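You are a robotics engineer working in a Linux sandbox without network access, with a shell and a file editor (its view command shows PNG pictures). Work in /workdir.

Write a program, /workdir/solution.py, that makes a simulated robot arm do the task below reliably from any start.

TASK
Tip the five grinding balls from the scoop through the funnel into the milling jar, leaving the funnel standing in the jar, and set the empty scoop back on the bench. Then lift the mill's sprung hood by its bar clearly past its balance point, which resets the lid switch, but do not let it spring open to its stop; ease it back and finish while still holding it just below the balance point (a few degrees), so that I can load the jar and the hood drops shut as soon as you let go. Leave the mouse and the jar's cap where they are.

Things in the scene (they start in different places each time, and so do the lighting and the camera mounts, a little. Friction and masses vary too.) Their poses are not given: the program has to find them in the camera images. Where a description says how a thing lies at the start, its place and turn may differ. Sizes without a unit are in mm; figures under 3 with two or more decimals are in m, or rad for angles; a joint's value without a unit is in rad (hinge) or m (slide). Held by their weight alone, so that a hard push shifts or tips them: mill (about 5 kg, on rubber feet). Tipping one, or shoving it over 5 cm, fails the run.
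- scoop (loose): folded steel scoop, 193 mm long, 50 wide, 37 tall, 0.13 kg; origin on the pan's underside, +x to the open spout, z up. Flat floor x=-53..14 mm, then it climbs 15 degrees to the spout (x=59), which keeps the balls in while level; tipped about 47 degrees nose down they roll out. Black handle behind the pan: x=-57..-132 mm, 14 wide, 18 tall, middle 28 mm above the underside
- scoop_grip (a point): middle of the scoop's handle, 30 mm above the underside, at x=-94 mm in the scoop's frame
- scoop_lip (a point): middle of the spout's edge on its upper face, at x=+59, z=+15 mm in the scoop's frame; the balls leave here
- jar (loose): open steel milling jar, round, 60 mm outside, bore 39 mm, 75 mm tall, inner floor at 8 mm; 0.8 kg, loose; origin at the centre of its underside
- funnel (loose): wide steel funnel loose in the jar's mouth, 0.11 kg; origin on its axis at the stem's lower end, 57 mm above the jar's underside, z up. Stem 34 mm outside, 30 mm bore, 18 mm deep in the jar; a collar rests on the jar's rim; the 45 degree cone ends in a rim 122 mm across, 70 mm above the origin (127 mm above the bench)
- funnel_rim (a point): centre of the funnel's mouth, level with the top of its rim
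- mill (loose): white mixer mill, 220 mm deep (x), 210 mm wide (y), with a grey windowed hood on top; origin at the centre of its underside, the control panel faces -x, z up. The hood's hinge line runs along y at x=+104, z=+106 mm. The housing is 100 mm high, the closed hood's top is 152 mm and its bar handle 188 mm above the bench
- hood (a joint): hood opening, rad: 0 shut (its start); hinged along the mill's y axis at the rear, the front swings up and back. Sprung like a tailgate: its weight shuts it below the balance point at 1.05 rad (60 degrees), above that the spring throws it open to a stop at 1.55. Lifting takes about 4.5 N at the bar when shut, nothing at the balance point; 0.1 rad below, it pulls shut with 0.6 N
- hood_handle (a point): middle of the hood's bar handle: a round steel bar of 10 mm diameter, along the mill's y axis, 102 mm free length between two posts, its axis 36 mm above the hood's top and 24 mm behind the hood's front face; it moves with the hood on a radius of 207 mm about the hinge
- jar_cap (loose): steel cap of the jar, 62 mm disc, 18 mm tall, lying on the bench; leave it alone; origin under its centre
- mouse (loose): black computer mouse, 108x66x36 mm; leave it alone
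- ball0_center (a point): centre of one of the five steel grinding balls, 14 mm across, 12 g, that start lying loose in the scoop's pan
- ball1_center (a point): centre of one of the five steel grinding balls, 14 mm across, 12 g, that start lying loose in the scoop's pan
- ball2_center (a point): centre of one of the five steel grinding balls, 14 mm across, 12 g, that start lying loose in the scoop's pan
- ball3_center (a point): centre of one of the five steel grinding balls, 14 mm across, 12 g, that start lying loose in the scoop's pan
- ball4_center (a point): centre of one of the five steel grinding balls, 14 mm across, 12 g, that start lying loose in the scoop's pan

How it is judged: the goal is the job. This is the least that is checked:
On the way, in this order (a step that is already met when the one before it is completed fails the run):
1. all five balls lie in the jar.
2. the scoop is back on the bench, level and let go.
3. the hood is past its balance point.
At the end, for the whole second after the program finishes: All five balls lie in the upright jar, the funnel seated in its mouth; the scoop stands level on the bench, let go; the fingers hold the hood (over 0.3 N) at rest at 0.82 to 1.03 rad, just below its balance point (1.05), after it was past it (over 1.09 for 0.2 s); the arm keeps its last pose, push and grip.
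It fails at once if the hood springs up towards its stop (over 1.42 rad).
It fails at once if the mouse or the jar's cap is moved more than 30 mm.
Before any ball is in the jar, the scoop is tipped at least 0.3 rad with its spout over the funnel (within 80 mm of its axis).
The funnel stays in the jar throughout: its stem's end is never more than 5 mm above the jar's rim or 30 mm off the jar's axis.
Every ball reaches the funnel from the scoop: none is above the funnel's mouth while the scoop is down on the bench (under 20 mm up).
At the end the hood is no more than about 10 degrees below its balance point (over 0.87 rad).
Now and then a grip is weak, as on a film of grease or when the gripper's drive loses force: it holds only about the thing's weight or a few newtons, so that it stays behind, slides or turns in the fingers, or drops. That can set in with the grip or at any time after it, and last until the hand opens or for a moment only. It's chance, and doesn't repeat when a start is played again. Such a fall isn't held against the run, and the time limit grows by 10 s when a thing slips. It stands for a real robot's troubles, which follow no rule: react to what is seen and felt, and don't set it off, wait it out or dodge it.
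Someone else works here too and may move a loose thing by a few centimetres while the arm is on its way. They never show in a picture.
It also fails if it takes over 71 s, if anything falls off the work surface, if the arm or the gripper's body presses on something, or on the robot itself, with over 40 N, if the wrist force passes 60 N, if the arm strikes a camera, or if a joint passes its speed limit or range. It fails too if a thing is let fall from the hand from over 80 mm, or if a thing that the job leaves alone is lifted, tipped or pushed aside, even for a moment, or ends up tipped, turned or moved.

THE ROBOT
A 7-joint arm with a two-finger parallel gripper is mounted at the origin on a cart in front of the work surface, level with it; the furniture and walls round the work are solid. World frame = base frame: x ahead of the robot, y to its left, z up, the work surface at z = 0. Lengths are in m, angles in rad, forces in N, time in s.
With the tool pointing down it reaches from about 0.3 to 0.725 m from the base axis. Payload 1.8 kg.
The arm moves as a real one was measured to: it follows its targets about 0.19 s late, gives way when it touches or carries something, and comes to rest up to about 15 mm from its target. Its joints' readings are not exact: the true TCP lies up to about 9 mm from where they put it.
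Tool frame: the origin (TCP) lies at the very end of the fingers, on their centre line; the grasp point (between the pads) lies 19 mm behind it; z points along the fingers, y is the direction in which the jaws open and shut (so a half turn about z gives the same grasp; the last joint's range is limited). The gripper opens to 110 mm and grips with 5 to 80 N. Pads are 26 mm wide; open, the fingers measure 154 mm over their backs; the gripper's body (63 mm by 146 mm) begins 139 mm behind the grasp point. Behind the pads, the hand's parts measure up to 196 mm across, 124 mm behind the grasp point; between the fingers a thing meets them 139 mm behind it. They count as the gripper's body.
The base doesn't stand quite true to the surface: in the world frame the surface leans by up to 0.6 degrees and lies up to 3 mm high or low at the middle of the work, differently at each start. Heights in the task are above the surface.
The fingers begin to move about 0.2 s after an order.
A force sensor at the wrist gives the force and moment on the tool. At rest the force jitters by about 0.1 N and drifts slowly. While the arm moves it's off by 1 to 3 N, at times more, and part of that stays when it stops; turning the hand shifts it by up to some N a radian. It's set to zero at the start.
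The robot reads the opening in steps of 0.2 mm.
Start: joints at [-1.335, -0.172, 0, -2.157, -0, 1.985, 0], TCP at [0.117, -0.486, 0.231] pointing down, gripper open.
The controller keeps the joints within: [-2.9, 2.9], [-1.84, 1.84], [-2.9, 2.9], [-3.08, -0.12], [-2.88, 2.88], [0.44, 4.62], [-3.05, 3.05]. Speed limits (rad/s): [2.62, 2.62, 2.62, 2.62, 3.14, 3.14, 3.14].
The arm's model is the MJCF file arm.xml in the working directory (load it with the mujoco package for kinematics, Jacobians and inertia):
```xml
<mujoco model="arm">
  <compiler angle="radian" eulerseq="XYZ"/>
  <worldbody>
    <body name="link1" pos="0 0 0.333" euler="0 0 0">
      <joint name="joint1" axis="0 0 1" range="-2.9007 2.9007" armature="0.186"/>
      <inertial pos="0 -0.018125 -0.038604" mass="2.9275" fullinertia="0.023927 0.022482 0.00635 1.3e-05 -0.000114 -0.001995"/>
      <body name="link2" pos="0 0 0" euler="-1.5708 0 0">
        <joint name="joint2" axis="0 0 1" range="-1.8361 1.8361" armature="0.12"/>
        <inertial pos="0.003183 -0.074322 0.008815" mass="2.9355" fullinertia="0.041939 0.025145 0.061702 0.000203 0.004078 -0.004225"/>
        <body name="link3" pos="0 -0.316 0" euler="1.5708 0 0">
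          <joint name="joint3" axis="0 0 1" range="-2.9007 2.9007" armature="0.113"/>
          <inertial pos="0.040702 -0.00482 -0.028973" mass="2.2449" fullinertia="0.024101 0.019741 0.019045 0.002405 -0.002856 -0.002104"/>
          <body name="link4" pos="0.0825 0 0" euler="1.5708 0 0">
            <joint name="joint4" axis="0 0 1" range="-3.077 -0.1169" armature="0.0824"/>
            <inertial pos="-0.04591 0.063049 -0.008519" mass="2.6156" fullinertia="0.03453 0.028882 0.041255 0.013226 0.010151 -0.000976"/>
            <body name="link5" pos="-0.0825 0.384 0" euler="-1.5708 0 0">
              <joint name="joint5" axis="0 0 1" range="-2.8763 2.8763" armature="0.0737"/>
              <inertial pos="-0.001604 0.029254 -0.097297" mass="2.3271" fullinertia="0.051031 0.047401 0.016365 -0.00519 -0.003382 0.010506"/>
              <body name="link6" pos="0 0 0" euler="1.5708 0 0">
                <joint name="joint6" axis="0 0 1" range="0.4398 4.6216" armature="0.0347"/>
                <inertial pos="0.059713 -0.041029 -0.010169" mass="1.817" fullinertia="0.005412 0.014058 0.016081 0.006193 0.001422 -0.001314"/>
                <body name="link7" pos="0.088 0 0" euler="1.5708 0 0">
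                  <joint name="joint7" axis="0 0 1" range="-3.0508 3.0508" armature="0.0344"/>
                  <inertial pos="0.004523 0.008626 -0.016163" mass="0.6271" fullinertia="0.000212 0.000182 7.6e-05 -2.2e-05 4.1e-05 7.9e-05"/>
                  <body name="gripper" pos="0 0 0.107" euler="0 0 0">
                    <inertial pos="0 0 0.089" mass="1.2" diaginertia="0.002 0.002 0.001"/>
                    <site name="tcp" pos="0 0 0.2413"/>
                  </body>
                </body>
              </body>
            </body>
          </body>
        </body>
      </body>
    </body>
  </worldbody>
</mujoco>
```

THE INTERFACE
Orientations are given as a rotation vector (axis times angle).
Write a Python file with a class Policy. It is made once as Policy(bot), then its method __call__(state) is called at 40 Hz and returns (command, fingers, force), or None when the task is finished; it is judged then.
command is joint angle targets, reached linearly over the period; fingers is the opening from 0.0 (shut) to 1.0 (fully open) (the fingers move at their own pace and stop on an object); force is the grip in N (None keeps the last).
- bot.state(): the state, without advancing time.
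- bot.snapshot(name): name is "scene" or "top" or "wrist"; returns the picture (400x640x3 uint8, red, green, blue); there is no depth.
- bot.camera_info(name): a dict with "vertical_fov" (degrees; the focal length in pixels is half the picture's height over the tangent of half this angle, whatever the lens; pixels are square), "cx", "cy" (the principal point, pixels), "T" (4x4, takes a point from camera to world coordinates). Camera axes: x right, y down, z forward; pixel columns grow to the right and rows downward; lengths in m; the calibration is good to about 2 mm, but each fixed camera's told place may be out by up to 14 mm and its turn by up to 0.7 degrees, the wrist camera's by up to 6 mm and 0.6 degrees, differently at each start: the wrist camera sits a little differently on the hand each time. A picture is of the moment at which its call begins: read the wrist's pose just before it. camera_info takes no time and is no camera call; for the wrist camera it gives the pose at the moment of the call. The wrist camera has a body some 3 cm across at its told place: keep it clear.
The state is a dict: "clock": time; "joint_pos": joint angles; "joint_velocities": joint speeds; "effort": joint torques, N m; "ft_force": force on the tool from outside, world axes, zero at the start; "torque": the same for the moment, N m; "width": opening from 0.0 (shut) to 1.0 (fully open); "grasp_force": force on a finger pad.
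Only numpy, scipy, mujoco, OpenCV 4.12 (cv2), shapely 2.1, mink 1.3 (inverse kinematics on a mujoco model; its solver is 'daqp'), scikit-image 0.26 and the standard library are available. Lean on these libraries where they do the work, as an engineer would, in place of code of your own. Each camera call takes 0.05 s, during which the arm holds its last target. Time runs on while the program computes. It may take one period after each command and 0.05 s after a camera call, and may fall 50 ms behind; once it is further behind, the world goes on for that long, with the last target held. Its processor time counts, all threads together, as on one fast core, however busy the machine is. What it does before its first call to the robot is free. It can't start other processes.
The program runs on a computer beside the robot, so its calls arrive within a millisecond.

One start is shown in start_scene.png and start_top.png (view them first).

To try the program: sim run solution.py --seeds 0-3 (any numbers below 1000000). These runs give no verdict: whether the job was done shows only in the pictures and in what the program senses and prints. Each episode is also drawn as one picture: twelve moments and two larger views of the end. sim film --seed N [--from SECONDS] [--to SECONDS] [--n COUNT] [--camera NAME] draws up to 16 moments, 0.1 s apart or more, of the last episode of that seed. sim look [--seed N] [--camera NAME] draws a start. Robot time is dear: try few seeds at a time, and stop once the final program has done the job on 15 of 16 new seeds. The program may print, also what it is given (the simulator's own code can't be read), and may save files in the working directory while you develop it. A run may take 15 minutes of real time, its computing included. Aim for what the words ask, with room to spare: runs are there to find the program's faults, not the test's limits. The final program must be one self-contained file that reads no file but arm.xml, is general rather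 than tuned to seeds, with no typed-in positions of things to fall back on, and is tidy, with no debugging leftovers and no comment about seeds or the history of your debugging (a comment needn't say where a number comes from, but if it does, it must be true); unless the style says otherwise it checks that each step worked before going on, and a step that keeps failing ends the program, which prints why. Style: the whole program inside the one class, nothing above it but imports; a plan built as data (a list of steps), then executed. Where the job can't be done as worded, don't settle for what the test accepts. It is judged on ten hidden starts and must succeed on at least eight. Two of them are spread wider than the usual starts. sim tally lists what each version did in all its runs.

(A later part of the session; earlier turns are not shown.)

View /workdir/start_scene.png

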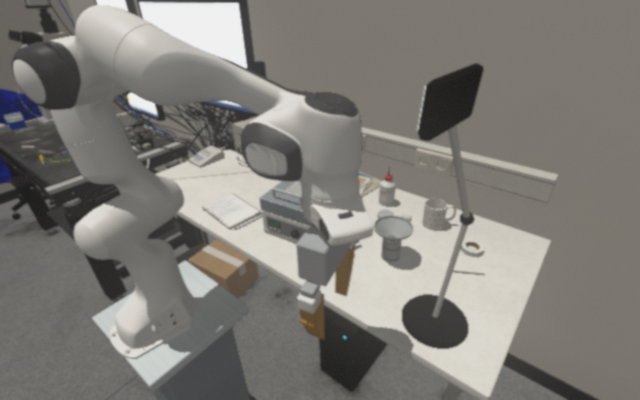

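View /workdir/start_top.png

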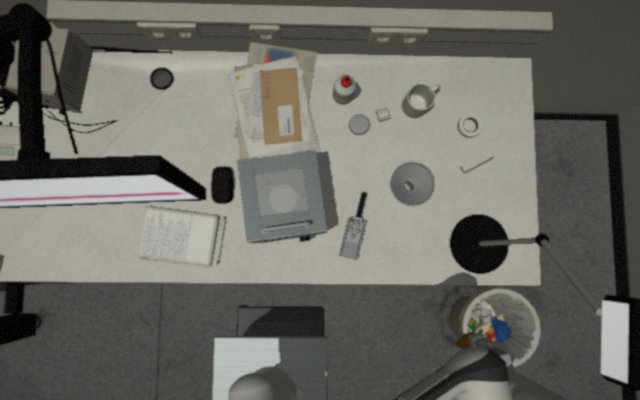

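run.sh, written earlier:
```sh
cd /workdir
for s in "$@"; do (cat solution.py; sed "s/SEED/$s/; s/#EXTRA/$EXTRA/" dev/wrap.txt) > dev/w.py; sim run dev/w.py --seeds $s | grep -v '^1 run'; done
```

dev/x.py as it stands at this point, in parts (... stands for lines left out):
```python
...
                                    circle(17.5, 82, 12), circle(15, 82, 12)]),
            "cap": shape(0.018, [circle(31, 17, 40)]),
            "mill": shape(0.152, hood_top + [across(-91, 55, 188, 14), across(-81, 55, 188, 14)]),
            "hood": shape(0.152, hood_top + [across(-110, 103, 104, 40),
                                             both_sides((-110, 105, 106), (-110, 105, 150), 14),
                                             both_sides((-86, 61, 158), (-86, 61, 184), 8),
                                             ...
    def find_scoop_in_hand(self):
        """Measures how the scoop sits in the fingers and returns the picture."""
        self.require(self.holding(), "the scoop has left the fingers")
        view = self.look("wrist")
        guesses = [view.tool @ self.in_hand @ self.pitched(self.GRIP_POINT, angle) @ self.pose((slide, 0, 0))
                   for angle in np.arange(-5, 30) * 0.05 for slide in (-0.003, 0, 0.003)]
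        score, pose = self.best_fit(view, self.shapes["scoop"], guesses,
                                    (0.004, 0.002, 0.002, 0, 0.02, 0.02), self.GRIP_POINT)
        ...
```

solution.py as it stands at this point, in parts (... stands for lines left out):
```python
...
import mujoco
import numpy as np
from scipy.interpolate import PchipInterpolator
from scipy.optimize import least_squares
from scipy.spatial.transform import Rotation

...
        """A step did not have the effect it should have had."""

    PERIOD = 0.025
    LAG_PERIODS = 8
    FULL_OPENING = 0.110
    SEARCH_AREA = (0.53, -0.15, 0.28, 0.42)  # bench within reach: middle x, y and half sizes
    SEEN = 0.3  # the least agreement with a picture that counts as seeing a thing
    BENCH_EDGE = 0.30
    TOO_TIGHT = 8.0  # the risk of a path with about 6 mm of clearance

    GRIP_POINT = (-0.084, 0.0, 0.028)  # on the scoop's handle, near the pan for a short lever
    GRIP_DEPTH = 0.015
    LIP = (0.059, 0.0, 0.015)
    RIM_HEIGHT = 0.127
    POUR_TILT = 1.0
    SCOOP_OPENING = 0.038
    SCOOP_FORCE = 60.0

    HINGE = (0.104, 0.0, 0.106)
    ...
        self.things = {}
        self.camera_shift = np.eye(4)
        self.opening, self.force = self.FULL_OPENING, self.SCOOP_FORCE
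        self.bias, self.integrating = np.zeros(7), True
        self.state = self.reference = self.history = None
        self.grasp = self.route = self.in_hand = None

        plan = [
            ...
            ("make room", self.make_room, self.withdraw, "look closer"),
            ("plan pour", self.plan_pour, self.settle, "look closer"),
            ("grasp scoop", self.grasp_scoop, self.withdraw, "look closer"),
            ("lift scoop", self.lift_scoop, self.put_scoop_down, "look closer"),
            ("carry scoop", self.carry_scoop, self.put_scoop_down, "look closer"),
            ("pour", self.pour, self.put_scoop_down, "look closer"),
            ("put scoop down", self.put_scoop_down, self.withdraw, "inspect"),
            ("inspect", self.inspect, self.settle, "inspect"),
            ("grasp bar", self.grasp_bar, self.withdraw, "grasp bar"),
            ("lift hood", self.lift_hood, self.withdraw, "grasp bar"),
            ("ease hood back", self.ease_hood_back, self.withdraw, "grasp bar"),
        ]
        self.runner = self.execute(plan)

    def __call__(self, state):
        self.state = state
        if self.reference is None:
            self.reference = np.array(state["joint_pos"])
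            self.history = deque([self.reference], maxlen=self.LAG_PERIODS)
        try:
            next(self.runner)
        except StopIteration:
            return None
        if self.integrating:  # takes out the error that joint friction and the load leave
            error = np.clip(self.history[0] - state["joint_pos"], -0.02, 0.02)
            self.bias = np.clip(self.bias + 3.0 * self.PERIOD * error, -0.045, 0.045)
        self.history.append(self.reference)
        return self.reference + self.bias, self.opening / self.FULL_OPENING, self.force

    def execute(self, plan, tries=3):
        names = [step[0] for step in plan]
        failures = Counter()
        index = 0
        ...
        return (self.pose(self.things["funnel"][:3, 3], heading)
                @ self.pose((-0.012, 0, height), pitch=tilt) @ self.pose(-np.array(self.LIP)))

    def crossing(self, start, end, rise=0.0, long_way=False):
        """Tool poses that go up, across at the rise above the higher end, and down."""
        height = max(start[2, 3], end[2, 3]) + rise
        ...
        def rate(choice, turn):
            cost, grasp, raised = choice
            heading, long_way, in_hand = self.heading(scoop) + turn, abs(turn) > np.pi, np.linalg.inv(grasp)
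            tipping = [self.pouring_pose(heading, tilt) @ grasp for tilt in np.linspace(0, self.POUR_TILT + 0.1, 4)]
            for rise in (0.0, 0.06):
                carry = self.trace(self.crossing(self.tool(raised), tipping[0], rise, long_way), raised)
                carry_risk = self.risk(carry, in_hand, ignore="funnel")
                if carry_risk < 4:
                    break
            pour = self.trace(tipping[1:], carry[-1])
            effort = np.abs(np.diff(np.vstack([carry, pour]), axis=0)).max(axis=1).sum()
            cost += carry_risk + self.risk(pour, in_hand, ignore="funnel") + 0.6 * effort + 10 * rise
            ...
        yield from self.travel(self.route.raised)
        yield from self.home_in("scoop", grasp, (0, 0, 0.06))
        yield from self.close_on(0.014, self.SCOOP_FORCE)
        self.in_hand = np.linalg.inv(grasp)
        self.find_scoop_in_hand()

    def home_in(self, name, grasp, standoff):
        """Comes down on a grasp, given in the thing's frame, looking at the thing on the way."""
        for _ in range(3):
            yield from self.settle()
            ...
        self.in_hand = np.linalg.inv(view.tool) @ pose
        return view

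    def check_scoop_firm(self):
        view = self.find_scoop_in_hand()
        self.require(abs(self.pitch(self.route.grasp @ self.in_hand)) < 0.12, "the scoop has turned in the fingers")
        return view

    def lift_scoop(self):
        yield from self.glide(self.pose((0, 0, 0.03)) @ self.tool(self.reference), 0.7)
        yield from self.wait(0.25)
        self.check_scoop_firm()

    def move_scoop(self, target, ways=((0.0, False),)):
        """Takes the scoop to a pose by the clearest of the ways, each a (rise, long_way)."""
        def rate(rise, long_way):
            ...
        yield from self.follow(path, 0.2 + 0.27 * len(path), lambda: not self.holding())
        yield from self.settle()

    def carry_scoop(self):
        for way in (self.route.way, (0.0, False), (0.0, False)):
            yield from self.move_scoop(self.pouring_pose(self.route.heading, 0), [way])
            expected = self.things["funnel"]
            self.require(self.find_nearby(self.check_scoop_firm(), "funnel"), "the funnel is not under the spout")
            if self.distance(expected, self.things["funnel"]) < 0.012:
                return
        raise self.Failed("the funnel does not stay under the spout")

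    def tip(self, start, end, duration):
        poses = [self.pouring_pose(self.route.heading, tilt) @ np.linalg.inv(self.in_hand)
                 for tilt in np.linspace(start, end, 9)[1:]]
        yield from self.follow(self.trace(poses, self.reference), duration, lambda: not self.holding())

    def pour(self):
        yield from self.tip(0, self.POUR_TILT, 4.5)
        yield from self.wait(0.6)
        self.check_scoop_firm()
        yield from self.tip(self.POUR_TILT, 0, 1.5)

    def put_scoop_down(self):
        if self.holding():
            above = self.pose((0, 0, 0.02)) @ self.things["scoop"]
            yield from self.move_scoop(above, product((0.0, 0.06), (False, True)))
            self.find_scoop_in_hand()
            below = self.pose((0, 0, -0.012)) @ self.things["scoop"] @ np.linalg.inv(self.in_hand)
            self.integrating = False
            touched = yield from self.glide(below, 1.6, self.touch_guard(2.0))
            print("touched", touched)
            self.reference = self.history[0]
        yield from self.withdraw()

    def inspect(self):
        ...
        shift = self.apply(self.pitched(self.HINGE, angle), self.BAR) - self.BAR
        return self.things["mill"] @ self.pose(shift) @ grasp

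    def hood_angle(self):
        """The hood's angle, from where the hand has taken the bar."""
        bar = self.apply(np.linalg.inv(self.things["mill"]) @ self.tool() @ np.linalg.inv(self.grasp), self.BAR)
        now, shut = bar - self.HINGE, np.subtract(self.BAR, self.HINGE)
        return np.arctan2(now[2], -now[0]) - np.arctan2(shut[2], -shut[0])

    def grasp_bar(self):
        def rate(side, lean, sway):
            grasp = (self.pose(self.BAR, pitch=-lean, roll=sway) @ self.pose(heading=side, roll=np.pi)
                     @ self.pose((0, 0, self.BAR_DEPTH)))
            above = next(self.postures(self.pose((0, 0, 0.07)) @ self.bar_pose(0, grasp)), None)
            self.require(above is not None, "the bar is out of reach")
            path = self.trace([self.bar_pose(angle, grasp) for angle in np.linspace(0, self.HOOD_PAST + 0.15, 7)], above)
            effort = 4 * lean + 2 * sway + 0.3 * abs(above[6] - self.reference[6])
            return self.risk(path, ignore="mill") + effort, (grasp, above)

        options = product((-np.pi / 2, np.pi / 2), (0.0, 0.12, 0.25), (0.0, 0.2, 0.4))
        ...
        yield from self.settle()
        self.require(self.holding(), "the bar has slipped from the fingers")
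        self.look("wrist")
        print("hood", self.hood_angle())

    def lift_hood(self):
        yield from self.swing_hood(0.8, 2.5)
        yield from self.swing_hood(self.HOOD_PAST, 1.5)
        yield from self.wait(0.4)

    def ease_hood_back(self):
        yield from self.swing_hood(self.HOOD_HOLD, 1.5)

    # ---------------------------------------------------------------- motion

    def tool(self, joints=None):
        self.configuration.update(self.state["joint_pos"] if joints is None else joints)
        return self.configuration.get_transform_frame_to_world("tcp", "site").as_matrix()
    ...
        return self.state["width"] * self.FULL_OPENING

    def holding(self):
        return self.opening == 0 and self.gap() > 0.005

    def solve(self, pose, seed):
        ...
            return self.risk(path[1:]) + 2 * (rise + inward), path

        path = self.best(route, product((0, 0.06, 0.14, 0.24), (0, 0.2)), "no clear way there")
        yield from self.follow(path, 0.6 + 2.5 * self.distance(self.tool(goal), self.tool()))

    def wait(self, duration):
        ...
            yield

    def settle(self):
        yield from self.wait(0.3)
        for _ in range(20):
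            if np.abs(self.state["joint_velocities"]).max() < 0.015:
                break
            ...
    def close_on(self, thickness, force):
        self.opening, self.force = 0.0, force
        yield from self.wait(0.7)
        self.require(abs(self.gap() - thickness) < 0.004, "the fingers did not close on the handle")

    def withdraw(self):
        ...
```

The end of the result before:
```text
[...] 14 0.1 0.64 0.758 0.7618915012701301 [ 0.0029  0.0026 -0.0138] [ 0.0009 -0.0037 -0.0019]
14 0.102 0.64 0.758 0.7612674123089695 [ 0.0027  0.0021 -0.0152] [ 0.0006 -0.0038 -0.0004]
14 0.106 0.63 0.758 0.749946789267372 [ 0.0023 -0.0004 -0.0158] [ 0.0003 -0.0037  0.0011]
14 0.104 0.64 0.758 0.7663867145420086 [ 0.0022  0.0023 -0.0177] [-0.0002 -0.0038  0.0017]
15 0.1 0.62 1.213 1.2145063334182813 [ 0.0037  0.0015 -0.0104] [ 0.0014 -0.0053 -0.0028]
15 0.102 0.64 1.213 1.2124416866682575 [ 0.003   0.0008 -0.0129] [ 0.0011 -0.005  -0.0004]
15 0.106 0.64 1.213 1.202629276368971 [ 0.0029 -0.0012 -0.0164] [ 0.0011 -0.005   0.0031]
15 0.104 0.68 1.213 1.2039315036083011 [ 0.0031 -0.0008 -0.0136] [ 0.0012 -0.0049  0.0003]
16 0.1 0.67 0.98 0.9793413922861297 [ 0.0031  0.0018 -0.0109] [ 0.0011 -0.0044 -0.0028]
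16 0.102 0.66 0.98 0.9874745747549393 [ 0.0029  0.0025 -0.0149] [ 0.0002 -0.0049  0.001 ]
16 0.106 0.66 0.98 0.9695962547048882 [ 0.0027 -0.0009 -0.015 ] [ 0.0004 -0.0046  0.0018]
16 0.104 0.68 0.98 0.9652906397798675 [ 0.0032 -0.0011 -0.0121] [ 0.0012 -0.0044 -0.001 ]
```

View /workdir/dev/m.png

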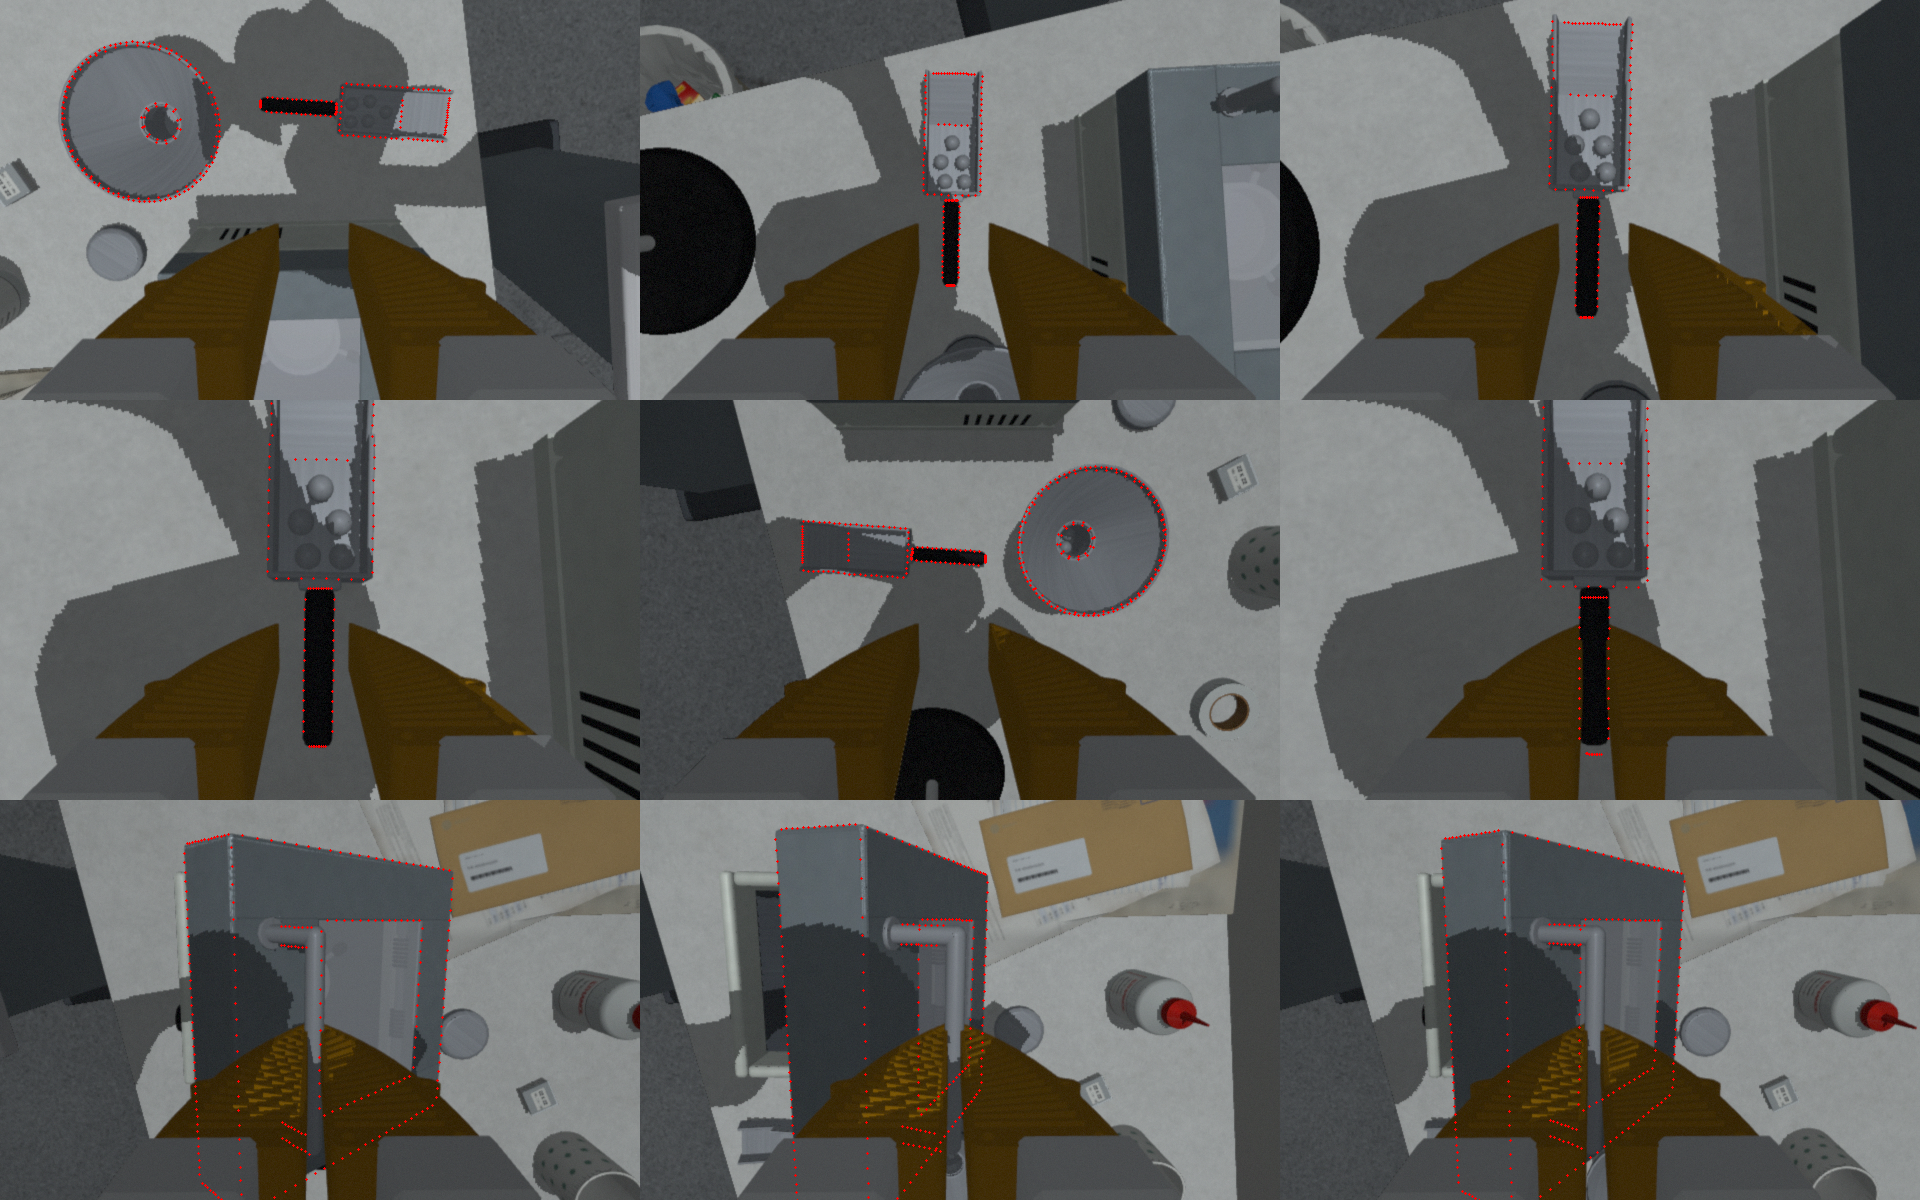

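```bash
cd /workdir; cat > dev/x.py <<'E'
from ed import Ed
with Ed() as e:
    e.r("    LAG_PERIODS = 8\n",'''    LAG_PERIODS = 4
    # The arm's servo, fitted to its logged torques: per joint, then at the flange.
    STIFFNESS = ((42, 27, 51, 24, 35, 26, 10), (380, 380, 380, 13, 13, 13))
    DAMPING = ((6.5, 6.3, 6.8, 5.6, 4.0, 2.8, 1.3), (33, 33, 33, 1.7, 1.7, 1.7))
    FRICTION = (0.5, 0.55, 0.75, 0.65, 0.7, 0.5, 0.3)
''')
    e.r("(-0.084, 0.0, 0.028)","(-0.080, 0.0, 0.028)")
    e.r("SCOOP_FORCE = 60.0","SCOOP_FORCE = 80.0")
    e.r("across(-110, 103, 104, 40)","across(-110, 103, 103, 40)")
    e.r("from scipy.optimize","from scipy.ndimage import gaussian_filter1d\nfrom scipy.optimize")
    e.m('__call__','''
    def __call__(self, state):
        self.state = state
        if self.reference is None:
            self.reference = np.array(state["joint_pos"])
            self.history = deque([self.reference], maxlen=self.LAG_PERIODS)
        self.lead = np.zeros(7)
        try:
            next(self.runner)
        except StopIteration:
            return None
        if self.integrating:  # takes out the error that joint friction and the load leave
            error = np.clip(self.history[0] - state["joint_pos"], -0.015, 0.015)
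            self.bias = np.clip(self.bias + 2.5 * self.PERIOD * error, -0.045, 0.045)
        self.history.append(self.reference)
        return self.reference + self.lead + self.bias, self.opening / self.FULL_OPENING, self.force
''')
    e.r("self.bias, self.integrating = np.zeros(7), True","self.lead, self.bias, self.integrating = np.zeros(7), np.zeros(7), True")
    e.r("self.route = self.in_hand = None","self.route = self.in_hand = self.hood_aim = None")
    e.m('follow','''
    def servo_lead(self, joints, speed, acceleration):
        """How far the command must run ahead of the path for the soft servo to follow it."""
        self.configuration.update(joints)
        jacobian = self.configuration.get_frame_jacobian("gripper", "body")
        stiffness, damping = (np.diag(own) + jacobian.T @ np.diag(flange) @ jacobian
                              for own, flange in (self.STIFFNESS, self.DAMPING))
        torque = (self.configuration.get_inertia_matrix() @ acceleration + damping @ speed
                  + self.FRICTION * np.tanh(speed / 0.02))
        return np.linalg.solve(stiffness, torque)

    def follow(self, path, duration, stop=None):
        """Runs smoothly along a joint path. Returns True if stop() cut it short."""
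        curve = PchipInterpolator(np.linspace(0, 1, len(path)), path)

        def sample(count):
            return curve((1 - np.cos(np.linspace(0, np.pi, count + 1))) / 2)

        duration = max(duration, 50 * np.abs(np.diff(sample(50), axis=0) / self.TOP_SPEED).max())
        points = np.pad(sample(int(np.ceil(duration / self.PERIOD))), ((2, 3), (0, 0)), "edge")
        points = gaussian_filter1d(points, 2, axis=0, mode="nearest")
        speeds = np.gradient(points, self.PERIOD, axis=0)
        for joints, speed, acceleration in zip(points, speeds, np.gradient(speeds, self.PERIOD, axis=0)):
            self.reference, self.lead = joints, self.servo_lead(joints, speed, acceleration)
            yield
            if stop and stop():
                self.reference = self.history[0]
                return True
        return False
''')
    e.r("    FULL_OPENING =","    TOP_SPEED = (1.3, 1.3, 1.3, 1.3, 1.7, 1.7, 2.1)\n    FULL_OPENING =")
    e.r("0.6 + 2.5 * self.distance","0.9 + 2.5 * self.distance")
    e.r("self.gap() > 0.005","self.gap() > 0.003")
    e.r("abs(self.gap() - thickness) < 0.004","-0.006 < self.gap() - thickness < 0.002")
    e.r('''        yield from self.wait(0.3)
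        for _ in range(20):''','''        yield from self.wait(0.2)
        for _ in range(12):''')
    e.r('''        self.in_hand = np.linalg.inv(grasp)
        self.find_scoop_in_hand()
''','''        self.in_hand = np.linalg.inv(grasp)
        miss = (self.apply(np.linalg.inv(self.tool()) @ self.things["scoop"], self.GRIP_POINT)
                - self.apply(self.in_hand, self.GRIP_POINT))
        self.in_hand[:3, 3] += miss * (1, 0, 1)  # closing has centred the handle between the jaws
''')
    e.m('check_scoop_firm','''
    def check_scoop_firm(self, allowed_turn):
        view = self.find_scoop_in_hand()
        self.require(abs(self.pitch(self.route.grasp @ self.in_hand)) < allowed_turn,
                     "the scoop has turned in the fingers")
        return view
''')
    e.m('lift_scoop','''
    def lift_scoop(self):
        yield from self.glide(self.pose((0, 0, 0.03)) @ self.tool(self.reference), 0.6)
        yield from self.wait(0.15)
        self.check_scoop_firm(0.12)
''')
    e.m('carry_scoop','''
    def carry_scoop(self):
        """Brings the pan over the funnel, from where the wrist camera sees the rim on either side."""
        yield from self.move_scoop(self.sighting_pose(self.route.heading), [self.route.way])
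        view = self.check_scoop_firm(0.4)
        outline = self.project(view, self.apply(view.tool @ self.in_hand, self.shapes["scoop"].points))
        cv2.fillConvexPoly(view.free, cv2.convexHull(outline.astype(np.int32)), 0)
        self.require(self.find_nearby(view, "funnel"), "the funnel is not under the scoop")
''')
    e.r('''    def crossing(''','''    def sighting_pose(self, heading):
        return self.pouring_pose(heading, 0) @ self.pose((0.04, 0, 0.005))

    def crossing(''')
    e.r('''            tipping = [self.pouring_pose(heading, tilt) @ grasp for tilt in np.linspace(0, self.POUR_TILT + 0.1, 4)]
''','''            tipping = [self.pouring_pose(heading, tilt) @ grasp for tilt in np.linspace(0, self.POUR_TILT + 0.1, 4)]
            sighting = self.sighting_pose(heading) @ grasp
''')
    e.r("tipping[0], rise","sighting, rise");e.r("tipping[1:]","tipping")
    e.m('tip','''
    def tip(self, start, end, duration):
        poses = [self.pouring_pose(self.route.heading, tilt) @ np.linalg.inv(self.in_hand)
                 for tilt in np.linspace(start, end, 9)[1:]]
        yield from self.follow(self.trace(poses, self.reference), duration, lambda: not self.holding())

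    def pan_has_balls(self, view, scoop):
        x, y = np.mgrid[-0.043:0.05:0.001, -0.015:0.0151:0.001].reshape(2, -1)
        centres = np.c_[x, y, 0.010 + np.tan(np.radians(15)) * np.maximum(x - 0.014, 0)]
        score = self.ball_scores(view, self.apply(scoop, centres)).max()
        print("pan", round(score, 2))
        return score > 0.5
''')
    e.m('pour','''
    def pour(self):
        yield from self.glide(self.pouring_pose(self.route.heading, 0) @ np.linalg.inv(self.in_hand), 0.8)
        for tilt in (self.POUR_TILT, self.POUR_TILT + 0.1):
            yield from self.tip(0, tilt, 4.0)
            yield from self.wait(0.4)
            view = self.find_scoop_in_hand()
            emptied = not self.pan_has_balls(view, view.tool @ self.in_hand)
            yield from self.tip(tilt, 0, 1.5)
            if emptied:
                return
        raise self.Failed("balls are left in the scoop")
''')
    e.r('''            self.reference = self.history[0]
        yield from self.withdraw()''','''        yield from self.withdraw()''')
    e.s=e.s.replace("self.aim","self.hood_aim")
    e.m('hood_angle','''
    def hood_angle(self):
        """The hood's angle from where the hand has taken the bar, checked against the wrist picture."""
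        mill, view = self.things["mill"], self.look("wrist")
        bar = self.apply(np.linalg.inv(mill) @ view.tool @ np.linalg.inv(self.grasp), self.BAR)
        now, shut = bar - self.HINGE, np.subtract(self.BAR, self.HINGE)
        angle = np.arctan2(now[2], -now[0]) - np.arctan2(shut[2], -shut[0])
        guesses = [mill @ self.pose((0, aside, up)) @ self.pitched(self.HINGE, angle + extra)
                   for aside in (0, bar[1]) for up in (-0.005, 0, 0.005) for extra in np.arange(-6, 7) * 0.01]
        score, hood = self.best_fit(view, self.shapes["hood"], guesses,
                                    (0.004, 0.004, 0.004, 0.01, 0.03, 0.01), self.BAR)
        print("hood", round(angle, 3), round(self.pitch(hood), 3), round(score, 2))
        self.require(score > self.SEEN, "the hood has not come with the hand")
        return angle
''')
    e.r('''        self.look("wrist")
        print("hood", self.hood_angle())
''','''        return self.hood_angle()

    def bring_hood_to(self, goal, tolerance, duration):
        angle = yield from self.swing_hood(goal, duration)
        for _ in range(3):
            if abs(goal - angle) > tolerance:
                angle = yield from self.swing_hood(self.hood_aim + np.clip(0.8 * (goal - angle), -0.05, 0.05), 0.5)
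        self.require(abs(goal - angle) < 2 * tolerance, f"the hood stands at {angle:.2f} rad, not {goal:.2f}")
''')
    e.m('lift_hood','''
    def lift_hood(self):
        yield from self.swing_hood(0.8, 2.5)
        yield from self.bring_hood_to(self.HOOD_PAST, 0.04, 1.5)
        yield from self.wait(0.3)
''')
    e.m('ease_hood_back','''
    def ease_hood_back(self):
        yield from self.bring_hood_to(self.HOOD_HOLD, 0.02, 1.5)
        yield from self.wait(0.3)
        self.require(self.holding(), "the bar has slipped from the fingers")
''')
E
python dev/x.py; export OMP_NUM_THREADS=1; bash dev/run.sh 1 12 ; python dev/show.py 12;  python dev/tr.py 12 0 70 16
```

View /workdir/dev/m.png

```text
seed 1: ran (45.08 s, 2.88 s of it while the program computed)
  peaks (forces smoothed over 0.04 s; joint_speed as a share of its limit): {'wrist_N': 6.55, 'joint_speed': 0.63}
  printed:
    pan 0.3
    touched True
    hood 0.752 0.746 0.65
    hood 1.215 1.203 0.69
    hood 0.97 0.959 0.65
    END ease hood back 43.8
seed 1 drawn, picture: /workdir/pics/film_5_1.png
seed 12: ran (47.34 s, 4.22 s of it while the program computed)
  peaks (forces smoothed over 0.04 s; joint_speed as a share of its limit): {'wrist_N': 4.28, 'joint_speed': 0.65}
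  printed:
    touched True
    grasp scoop: the scoop has moved
    pan 0.33
    touched True
    put scoop down: the pose is out of reach
    stopping, no way to recover from 'put scoop down': the pose is out of reach
    END put scoop down 46.0
seed 12 drawn, picture: /workdir/pics/film_6_12.png
1 0.1 survey scoop 0.72 [ 482.7 -325.3 0. ] h2.23 p-0.000 funnel 0.66 [ 540. -259.1 0. ] h0.00 p-0.000 mill 0.55 [528.1 -36. 0. ] h0.14 p-0.000 cap 0.71 [ 700.1 -181.8 0. ] h0.00 p-0.000
2 3.4 look closer funnel 0.81 [ 545. -279.4 -9.3] h0.00 p-0.000 scoop 0.74 [ 486.6 -350.8 -13.7] h2.22 p-0.000
3 6.9 make room scoop 0.72 [ 489.4 -352.2 -1. ] h2.22 p-0.000
4 8.2 make room scoop 0.75 [ 488.8 -350.5 1.6] h2.23 p-0.000
5 9.7 make room scoop 0.84 [ 488.9 -348.6 2.4] h2.23 p-0.000
6 12.5 make room scoop 0.82 [ 463.1 -376.6 15.2] h2.22 p-0.038 grip[ 31.2 0.3 -17.3] -0.028
7 16.6 grasp scoop scoop 0.66 [ 463.8 -386. -5.1] h2.22 p-0.000
8 18.0 grasp scoop scoop 0.63 [ 461. -379.2 -9.6] h2.23 p-0.000
9 19.0 grasp scoop scoop 0.61 [ 461.2 -379.1 -9.2] h2.23 p-0.000
10 20.6 grasp scoop scoop 0.68 [ 464.6 -381.5 -11.1] h2.23 p-0.000
11 23.5 look closer funnel 0.64 [ 548.3 -283. -7. ] h0.00 p-0.000 scoop 0.73 [ 466.7 -382.7 -6.6] h2.19 p-0.000
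12 25.6 grasp scoop scoop 0.64 [ 466.1 -384.6 -4.9] h2.20 p-0.000
13 27.0 grasp scoop scoop 0.59 [ 463. -377.7 -10.1] h2.20 p-0.000
14 28.1 grasp scoop scoop 0.59 [ 466.4 -381.3 0.2] h2.20 p-0.000
15 30.3 grasp scoop scoop 0.73 [ 465.6 -380.6 1.9] h2.21 p-0.000
16 32.1 lift scoop scoop 0.72 [ 469.4 -383.9 30.1] h2.20 p-0.013 grip[ 1.1 0.3 -18.9] 0.183
17 34.3 carry scoop scoop 0.68 [ 536.1 -316. 141.3] h1.30 p0.063 grip[ -0.1 0.5 -15.7] 0.245 funnel 0.74 [ 542.7 -278.8 -10.5] h0.00 p-0.000
18 40.0 pour scoop 0.71 [ 525.4 -335.8 159.9] h1.29 p1.048 grip[ 0.3 0.6 -16.5] 0.299
19 44.3 put scoop down scoop 0.71 [ 463.9 -379.7 24.5] h2.21 p-0.002 grip[ 0.3 0.2 -16.6] 0.300
1.30 look clos z230 e[ 0.6 0.2 -0.1] F[-1. 0.1 0.1] M[-0.1 0.02 -0.01] w109.9 g0
1.70 look clos z229 e[20. 5.8 -2.1] F[-1. -0.8 0.2] M[-0.07 0.02 0.01] w38.4 g0
2.10 look clos z234 e[30.5 13. 0.1] F[ 1.7 -0.2 -0.2] M[-0.02 0.06 -0.01] w38.1 g0
2.50 look clos z237 e[24.7 20.5 0.8] F[ 0.7 -1.6 -0.4] M[0.08 0.03 0. ] w38.1 g0
2.90 look clos z239 e[10.9 14.4 0.5] F[0.3 0.3 0.2] M[ 0.14 -0.01 -0. ] w38.1 g0
3.30 look clos z240 e[-1.3 -0.8 -0. ] F[-0.6 0.1 0.1] M[ 0.05 0.01 -0.01] w38.1 g0
4.47 make room z240 e[ 0.6 -2.3 -0.2] F[-0.6 0.4 0.4] M[ 0. -0.05 -0.01] w38.1 g0
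4.87 make room z235 e[ 8.7 -5.5 -2.3] F[-0.4 0.3 0.1] M[ 0.07 -0.02 -0. ] w38.1 g0
5.27 make room z222 e[ 7.7 -10.9 -3.5] F[0.4 0.4 0.7] M[ 0.02 -0.05 -0. ] w38.1 g0
5.67 make room z198 e[ 6.2 -10.5 -6. ] F[-0.3 -0.5 -1.5] M[ 0.03 -0.07 -0. ] w38.1 g0
6.07 make room z170 e[ 2.8 -8.6 -6.7] F[-0.1 0.3 0.5] M[ 0.07 -0.12 0.01] w38.1 g0
6.47 make room z152 e[ 0.4 -3.6 -3.3] F[ 0.2 0.1 -0. ] M[ 0.12 -0.11 0.01] w38.1 g0
6.87 make room z149 e[-0.6 0.7 -0.1] F[-0.1 0. 0.2] M[ 0.11 -0.06 0.01] w38.1 g0
7.45 make room z134 e[-1.6 1. -9.2] F[ 0.1 -0.2 1.1] M[ 0.07 -0.08 0.01] w38.1 g0
7.85 make room z88 e[ 0.6 -0.3 -7.7] F[ 0. 0.1 -0.7] M[ 0.09 -0.08 0.01] w38.1 g0
8.43 make room z84 e[-0.2 -0.4 1.4] F[-0.2 0.1 0.3] M[ 0.1 -0.07 0. ] w38.1 g0
8.83 make room z64 e[ -0.3 0.4 -10.2] F[-0. 0.3 0.3] M[ 0.09 -0.07 0.02] w38.1 g0
9.23 make room z28 e[-0. 0.5 -8.3] F[-0.2 -0.2 -0.1] M[ 0.1 -0.05 0.01] w38.1 g0
9.63 make room z16 e[-0.2 0.3 1.3] F[-0.1 -0.1 0.3] M[ 0.11 -0.05 0. ] w38.1 g0
10.22 make room z15 e[-0.4 0.5 0.7] F[0.1 0.3 0.6] M[ 0.12 -0.08 0.02] w11.3 g80
10.62 make room z15 e[-0.4 0.5 0.7] F[0. 0.3 0.4] M[ 0.13 -0.05 0.01] w11.3 g80
11.03 make room z17 e[ 1.3 -0.6 -3.4] F[ 0. 0.1 -1.6] M[ 0.1 -0.27 0.01] w11.3 g80
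11.43 make room z24 e[ 2.6 -5.5 -6.1] F[ 0.4 1.1 -1.8] M[-0.02 -0.19 0.01] w11.3 g80
11.82 make room z31 e[ 0.2 -5.7 0.2] F[-0.7 -0.6 -1.8] M[ 0.21 -0.27 0. ] w11.3 g80
12.22 make room z24 e[-2.7 2. 2.8] F[-0.6 0.1 -2.2] M[ 0.08 -0.25 0.01] w11.3 g80
12.68 make room z22 e[-4.9 2.5 2.6] F[-0.4 0.6 -1.9] M[ 0.09 -0.29 0.02] w11.3 g80
13.07 make room z16 e[-2.9 0.6 -1.6] F[-0. 0.1 -0.2] M[ 0.06 -0.13 0.02] w11.3 g80
13.47 make room z15 e[-2.8 0.4 0.5] F[-0.5 0.4 0.2] M[ 0.09 -0.05 0.02] w43.0 g0
13.88 make room z17 e[-2.3 0. 2. ] F[-0.1 0.2 -0.2] M[ 0.1 -0.06 0.02] w45.0 g0
14.28 make room z72 e[ 0.2 -2.9 20.6] F[-0.2 -0.3 -0.2] M[ 0.13 -0.05 0.02] w45.0 g0
14.68 make room z160 e[-0.7 -1.4 13. ] F[-0.4 0.7 1.3] M[ 0.09 -0.06 0.02] w45.0 g0
15.47 grasp sco z169 e[-1.3 0.7 -0.5] F[-0.2 0.5 0. ] M[ 0.14 -0.08 0.01] w45.0 g0
15.87 grasp sco z166 e[-2.8 8.9 2.2] F[-0.5 0.1 0.1] M[ 0.07 -0.29 0.02] w45.0 g0
16.27 grasp sco z155 e[-2. 2.2 -1. ] F[-0.1 0.1 0.1] M[ 0.12 -0.5 0.03] w45.0 g0
16.86 grasp sco z154 e[ 0.1 -0.6 -1. ] F[-0.2 0.2 0.5] M[ 0.1 -0.53 0.03] w45.0 g0
17.26 grasp sco z124 e[ 1.4 0.7 -13.1] F[ 0. -0.1 0.1] M[ 0.1 -0.52 0.03] w45.0 g0
17.66 grasp sco z73 e[ 0.8 -0.7 -7.6] F[-0.7 -0.1 -0.9] M[ 0.12 -0.56 0.03] w45.0 g0
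18.24 grasp sco z70 e[0.9 0.4 1.3] F[-0.2 0.4 0.1] M[ 0.09 -0.56 0.04] w45.0 g0
18.64 grasp sco z60 e[ 0.5 0.9 -6.6] F[ 0. -0.1 -0.2] M[ 0.13 -0.53 0.02] w45.0 g0
19.04 grasp sco z62 e[ 2.2 -1.5 -1.4] F[-0. 0.2 0.1] M[ 0.11 -0.53 0.03] w45.0 g0
19.63 grasp sco z55 e[-0.9 0.7 -4.9] F[-0.2 0. 0.5] M[ 0.1 -0.53 0.03] w45.0 g0
20.03 grasp sco z26 e[-2.5 2.7 -3.6] F[-0.3 1.2 0.7] M[ 0.08 -0.53 0.04] w45.0 g0
20.43 grasp sco z5 e[-1.7 3.1 0.6] F[0.2 0.3 3. ] M[-0.02 -0.34 0.04] w45.0 g1
21.02 grasp sco z9 e[-0.7 1.2 4.4] F[-0.2 0.9 -0.8] M[ 0.09 -0.53 0.04] w45.0 g0
21.42 grasp sco z64 e[ 0.2 -6.1 20.2] F[ 0.2 0.6 -0.1] M[ 0.12 -0.62 0.04] w45.0 g0
21.82 grasp sco z156 e[ 0.1 -5.3 7.3] F[-0. -0.3 2.3] M[ 0.07 -0.48 0.03] w45.0 g0
22.22 look clos z173 e[3.3 0.9 2.2] F[-0.1 0.2 0.3] M[ 0.14 -0.54 0.04] w38.8 g0
22.62 look clos z200 e[ 4.2 9.2 10.2] F[-0.6 -0.6 -0.3] M[ 0.26 -0.4 0.02] w38.1 g0
23.02 look clos z231 e[ 2.5 10.5 4.4] F[0.3 0.7 1. ] M[ 0.06 -0.1 0.01] w38.1 g0
23.42 look clos z239 e[-0.6 2.9 -1.2] F[-0.2 0. 0.1] M[ 0.07 -0.08 0.01] w38.1 g0
24.36 grasp sco z236 e[-4.2 -5.7 -3.1] F[0.3 1. 1. ] M[ 0.05 -0.04 0.01] w38.1 g0
24.76 grasp sco z200 e[ -7.3 -12.5 -9.2] F[-0.1 0. 0.5] M[ 0.23 -0.33 0.01] w38.1 g0
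25.16 grasp sco z164 e[-2. -3.1 -6.4] F[-0. 0.4 -0.5] M[ 0.16 -0.57 0.04] w38.1 g0
25.56 grasp sco z162 e[1.5 2. 0.2] F[-0.3 0.2 0.1] M[ 0.1 -0.56 0.03] w38.1 g0
26.13 grasp sco z145 e[-0.2 0.2 -9.6] F[ 0.8 -0.1 1.2] M[ 0.1 -0.49 0.02] w38.1 g0
26.53 grasp sco z83 e[ 0.6 -1.8 -13.9] F[ 0.2 0. -0. ] M[ 0.1 -0.54 0.03] w38.1 g0
26.93 grasp sco z70 e[-0.2 -0.8 1.5] F[-0.3 0.2 0.2] M[ 0.08 -0.54 0.04] w38.1 g0
27.52 grasp sco z63 e[-0.4 0.4 -4.5] F[-0.4 0.1 0.1] M[ 0.1 -0.55 0.04] w38.1 g0
27.92 grasp sco z60 e[ 2. -1. -3.2] F[-0.3 -0.1 0.4] M[ 0.08 -0.56 0.03] w38.1 g0
28.50 grasp sco z63 e[ 2.7 -1.8 0.2] F[-0.3 0.2 0.1] M[ 0.11 -0.53 0.03] w38.1 g0
28.90 grasp sco z72 e[-0.7 0.7 0.7] F[-0.3 0.3 0.6] M[ 0.11 -0.53 0.04] w38.1 g0
29.30 grasp sco z71 e[-2.2 1.6 -0.6] F[0.1 0.3 0.7] M[ 0.1 -0.53 0.04] w38.1 g0
29.70 grasp sco z39 e[-1.4 1.6 -4.7] F[-0.5 0.3 -0.1] M[ 0.12 -0.53 0.03] w38.1 g0
30.10 grasp sco z14 e[-0.2 1.2 -1.5] F[-0.4 0.3 -0.4] M[ 0.12 -0.49 0.03] w38.1 g0
30.68 grasp sco z13 e[-0.1 1.5 0. ] F[-0.2 0.3 0.2] M[ 0.09 -0.54 0.03] w38.1 g0
31.08 grasp sco z14 e[-0.1 1.4 0. ] F[-0.4 0.4 1.1] M[ 0.14 -0.43 0.05] w11.3 g80
31.48 lift scoo z16 e[ 1.6 -0.3 1.3] F[-0.3 0.1 -1.8] M[ 0.12 -0.81 0.04] w11.3 g80
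31.88 lift scoo z35 e[ 3.4 -2.6 -4. ] F[ 0. 0.1 -0.8] M[ 0.13 -0.76 0.03] w11.3 g80
32.33 carry sco z42 e[ 3. -2.8 -1.9] F[-0.1 -0.4 -2.9] M[ 0.1 -0.83 0.03] w11.3 g80
32.73 carry sco z88 e[-1.4 1.4 18.1] F[-1.1 0.9 -1.7] M[ 0.1 -0.8 0.04] w11.3 g80
33.13 carry sco z160 e[-2.6 1.9 9.5] F[ 0.3 -0.3 0.5] M[ 0.24 -0.84 -0.01] w11.3 g80
33.53 carry sco z159 e[ 0.6 6.2 -0.5] F[ 0.5 -0.3 -1.5] M[ 0.02 -0.71 0.01] w11.3 g80
33.93 carry sco z159 e[-1. 2. -0.7] F[-0.1 -0.2 -1.5] M[ 0.05 -0.72 0.02] w11.3 g80
34.52 pour z159 e[-2.3 -1. -0.4] F[-0.2 0. -1.7] M[ 0.05 -0.75 0.02] w11.3 g80
34.92 pour z160 e[-1.9 -1.8 1.3] F[-0. 0.9 -1.4] M[ 0.05 -0.73 0.02] w11.3 g80
35.32 pour z156 e[-3.1 -1.8 1.2] F[-0.7 -0.8 -2. ] M[ 0.06 -1.01 0.03] w11.3 g80
35.72 pour z153 e[-1.6 1.5 -1.3] F[-0.1 0.2 -1.2] M[ 0.07 -0.96 0.03] w11.3 g80
36.12 pour z154 e[ 2.1 -2.2 -1.8] F[ 0.1 -0.3 -2.1] M[ 0.03 -0.85 0.03] w11.3 g80
36.52 pour z161 e[ 4.1 -3.1 2.4] F[-0.3 -0.1 -1.6] M[ 0.06 -0.56 0.01] w11.3 g80
36.92 pour z172 e[ 2.1 -0.6 5.6] F[-0.1 0.3 -1.2] M[ 0.06 -0.21 0. ] w11.3 g80
37.32 pour z181 e[-0.3 2.6 2.8] F[-0.2 -0.1 -0.8] M[ 0.08 0.36 -0.02] w11.3 g80
37.72 pour z195 e[-0.1 4.2 3.9] F[-0.7 0.1 -0.6] M[ 0.06 0.69 -0.02] w11.3 g80
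38.12 pour z208 e[1.3 3.3 2.6] F[-0.4 0.5 -0.9] M[ 0.04 1.09 -0.03] w11.3 g80
38.52 pour z218 e[1.4 3. 1.3] F[ 0. -0. -1.] M[ 0.05 1.44 -0.03] w11.3 g80
38.92 pour z230 e[0.9 2.1 3. ] F[-0.6 -0.3 -1.1] M[ 0.04 1.68 -0.05] w11.3 g80
39.32 pour z234 e[-0.9 1.4 3.4] F[-0.1 -0.2 -0.8] M[ 0.06 1.8 -0.05] w11.3 g80
39.72 pour z232 e[-1.2 0.1 -0. ] F[-0.3 -0.1 -1. ] M[ 0.05 1.8 -0.04] w11.3 g80
40.17 pour z231 e[-1. 0.7 -1.2] F[-0.4 0.3 -1. ] M[ 0.04 1.8 -0.04] w11.3 g80
40.57 pour z214 e[ -1.8 -5.7 -11.5] F[ 0.2 0.7 -0.9] M[-0.02 1.42 -0.03] w11.3 g80
40.97 pour z189 e[-1.7 -5.3 -7.4] F[-0. -0.1 -0.3] M[ 0.02 0.32 -0.01] w11.3 g80
41.37 pour z161 e[-1.3 -0.8 -2.7] F[-0.6 -0.4 -1.8] M[ 0.04 -0.73 0.02] w11.3 g80
41.77 put scoop z153 e[-2.2 -1.6 -0.9] F[-0.5 0.4 -0.9] M[ 0.12 -0.91 0.03] w11.3 g80
42.17 put scoop z153 e[ 1.4 -1. -0.4] F[-0.4 0.5 -1.3] M[ 0.07 -0.97 0.04] w11.3 g80
42.57 put scoop z154 e[ 2.3 -1.8 0.5] F[-0.9 1. -0.5] M[ 0.14 -0.98 0.05] w11.3 g80
42.97 put scoop z150 e[-0.5 -0.1 -3.5] F[0.2 0.1 0.2] M[ 0.12 -0.94 0.04] w11.3 g80
43.37 put scoop z94 e[ 3. -4.1 -15.4] F[-0.4 -0.2 -2. ] M[ 0.12 -1.02 0.05] w11.3 g80
43.77 put scoop z54 e[ 1.5 -0.1 -4.6] F[-0.3 0.7 -1.5] M[ 0.1 -0.96 0.05] w11.3 g80
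44.17 put scoop z37 e[-0.6 0.9 1.1] F[ 0. 0.6 -1.4] M[ 0.11 -0.96 0.05] w11.3 g80
44.62 put scoop z36 e[-0.9 1.4 0.5] F[-0.1 0. -0.6] M[ 0.11 -0.96 0.05] w11.3 g80
45.02 put scoop z28 e[ 0.2 -0.1 -3.2] F[ 0.2 0.3 -1.4] M[ 0.11 -0.97 0.05] w11.3 g80
45.42 put scoop z15 e[ 0.4 -0.5 -4. ] F[-0.2 -0. -0.9] M[ 0.11 -0.95 0.04] w11.3 g80
45.82 put scoop z14 e[ 0.6 -0.6 -0.6] F[-0.1 0.1 0.4] M[ 0.1 -0.75 0.04] w39.1 g0
```

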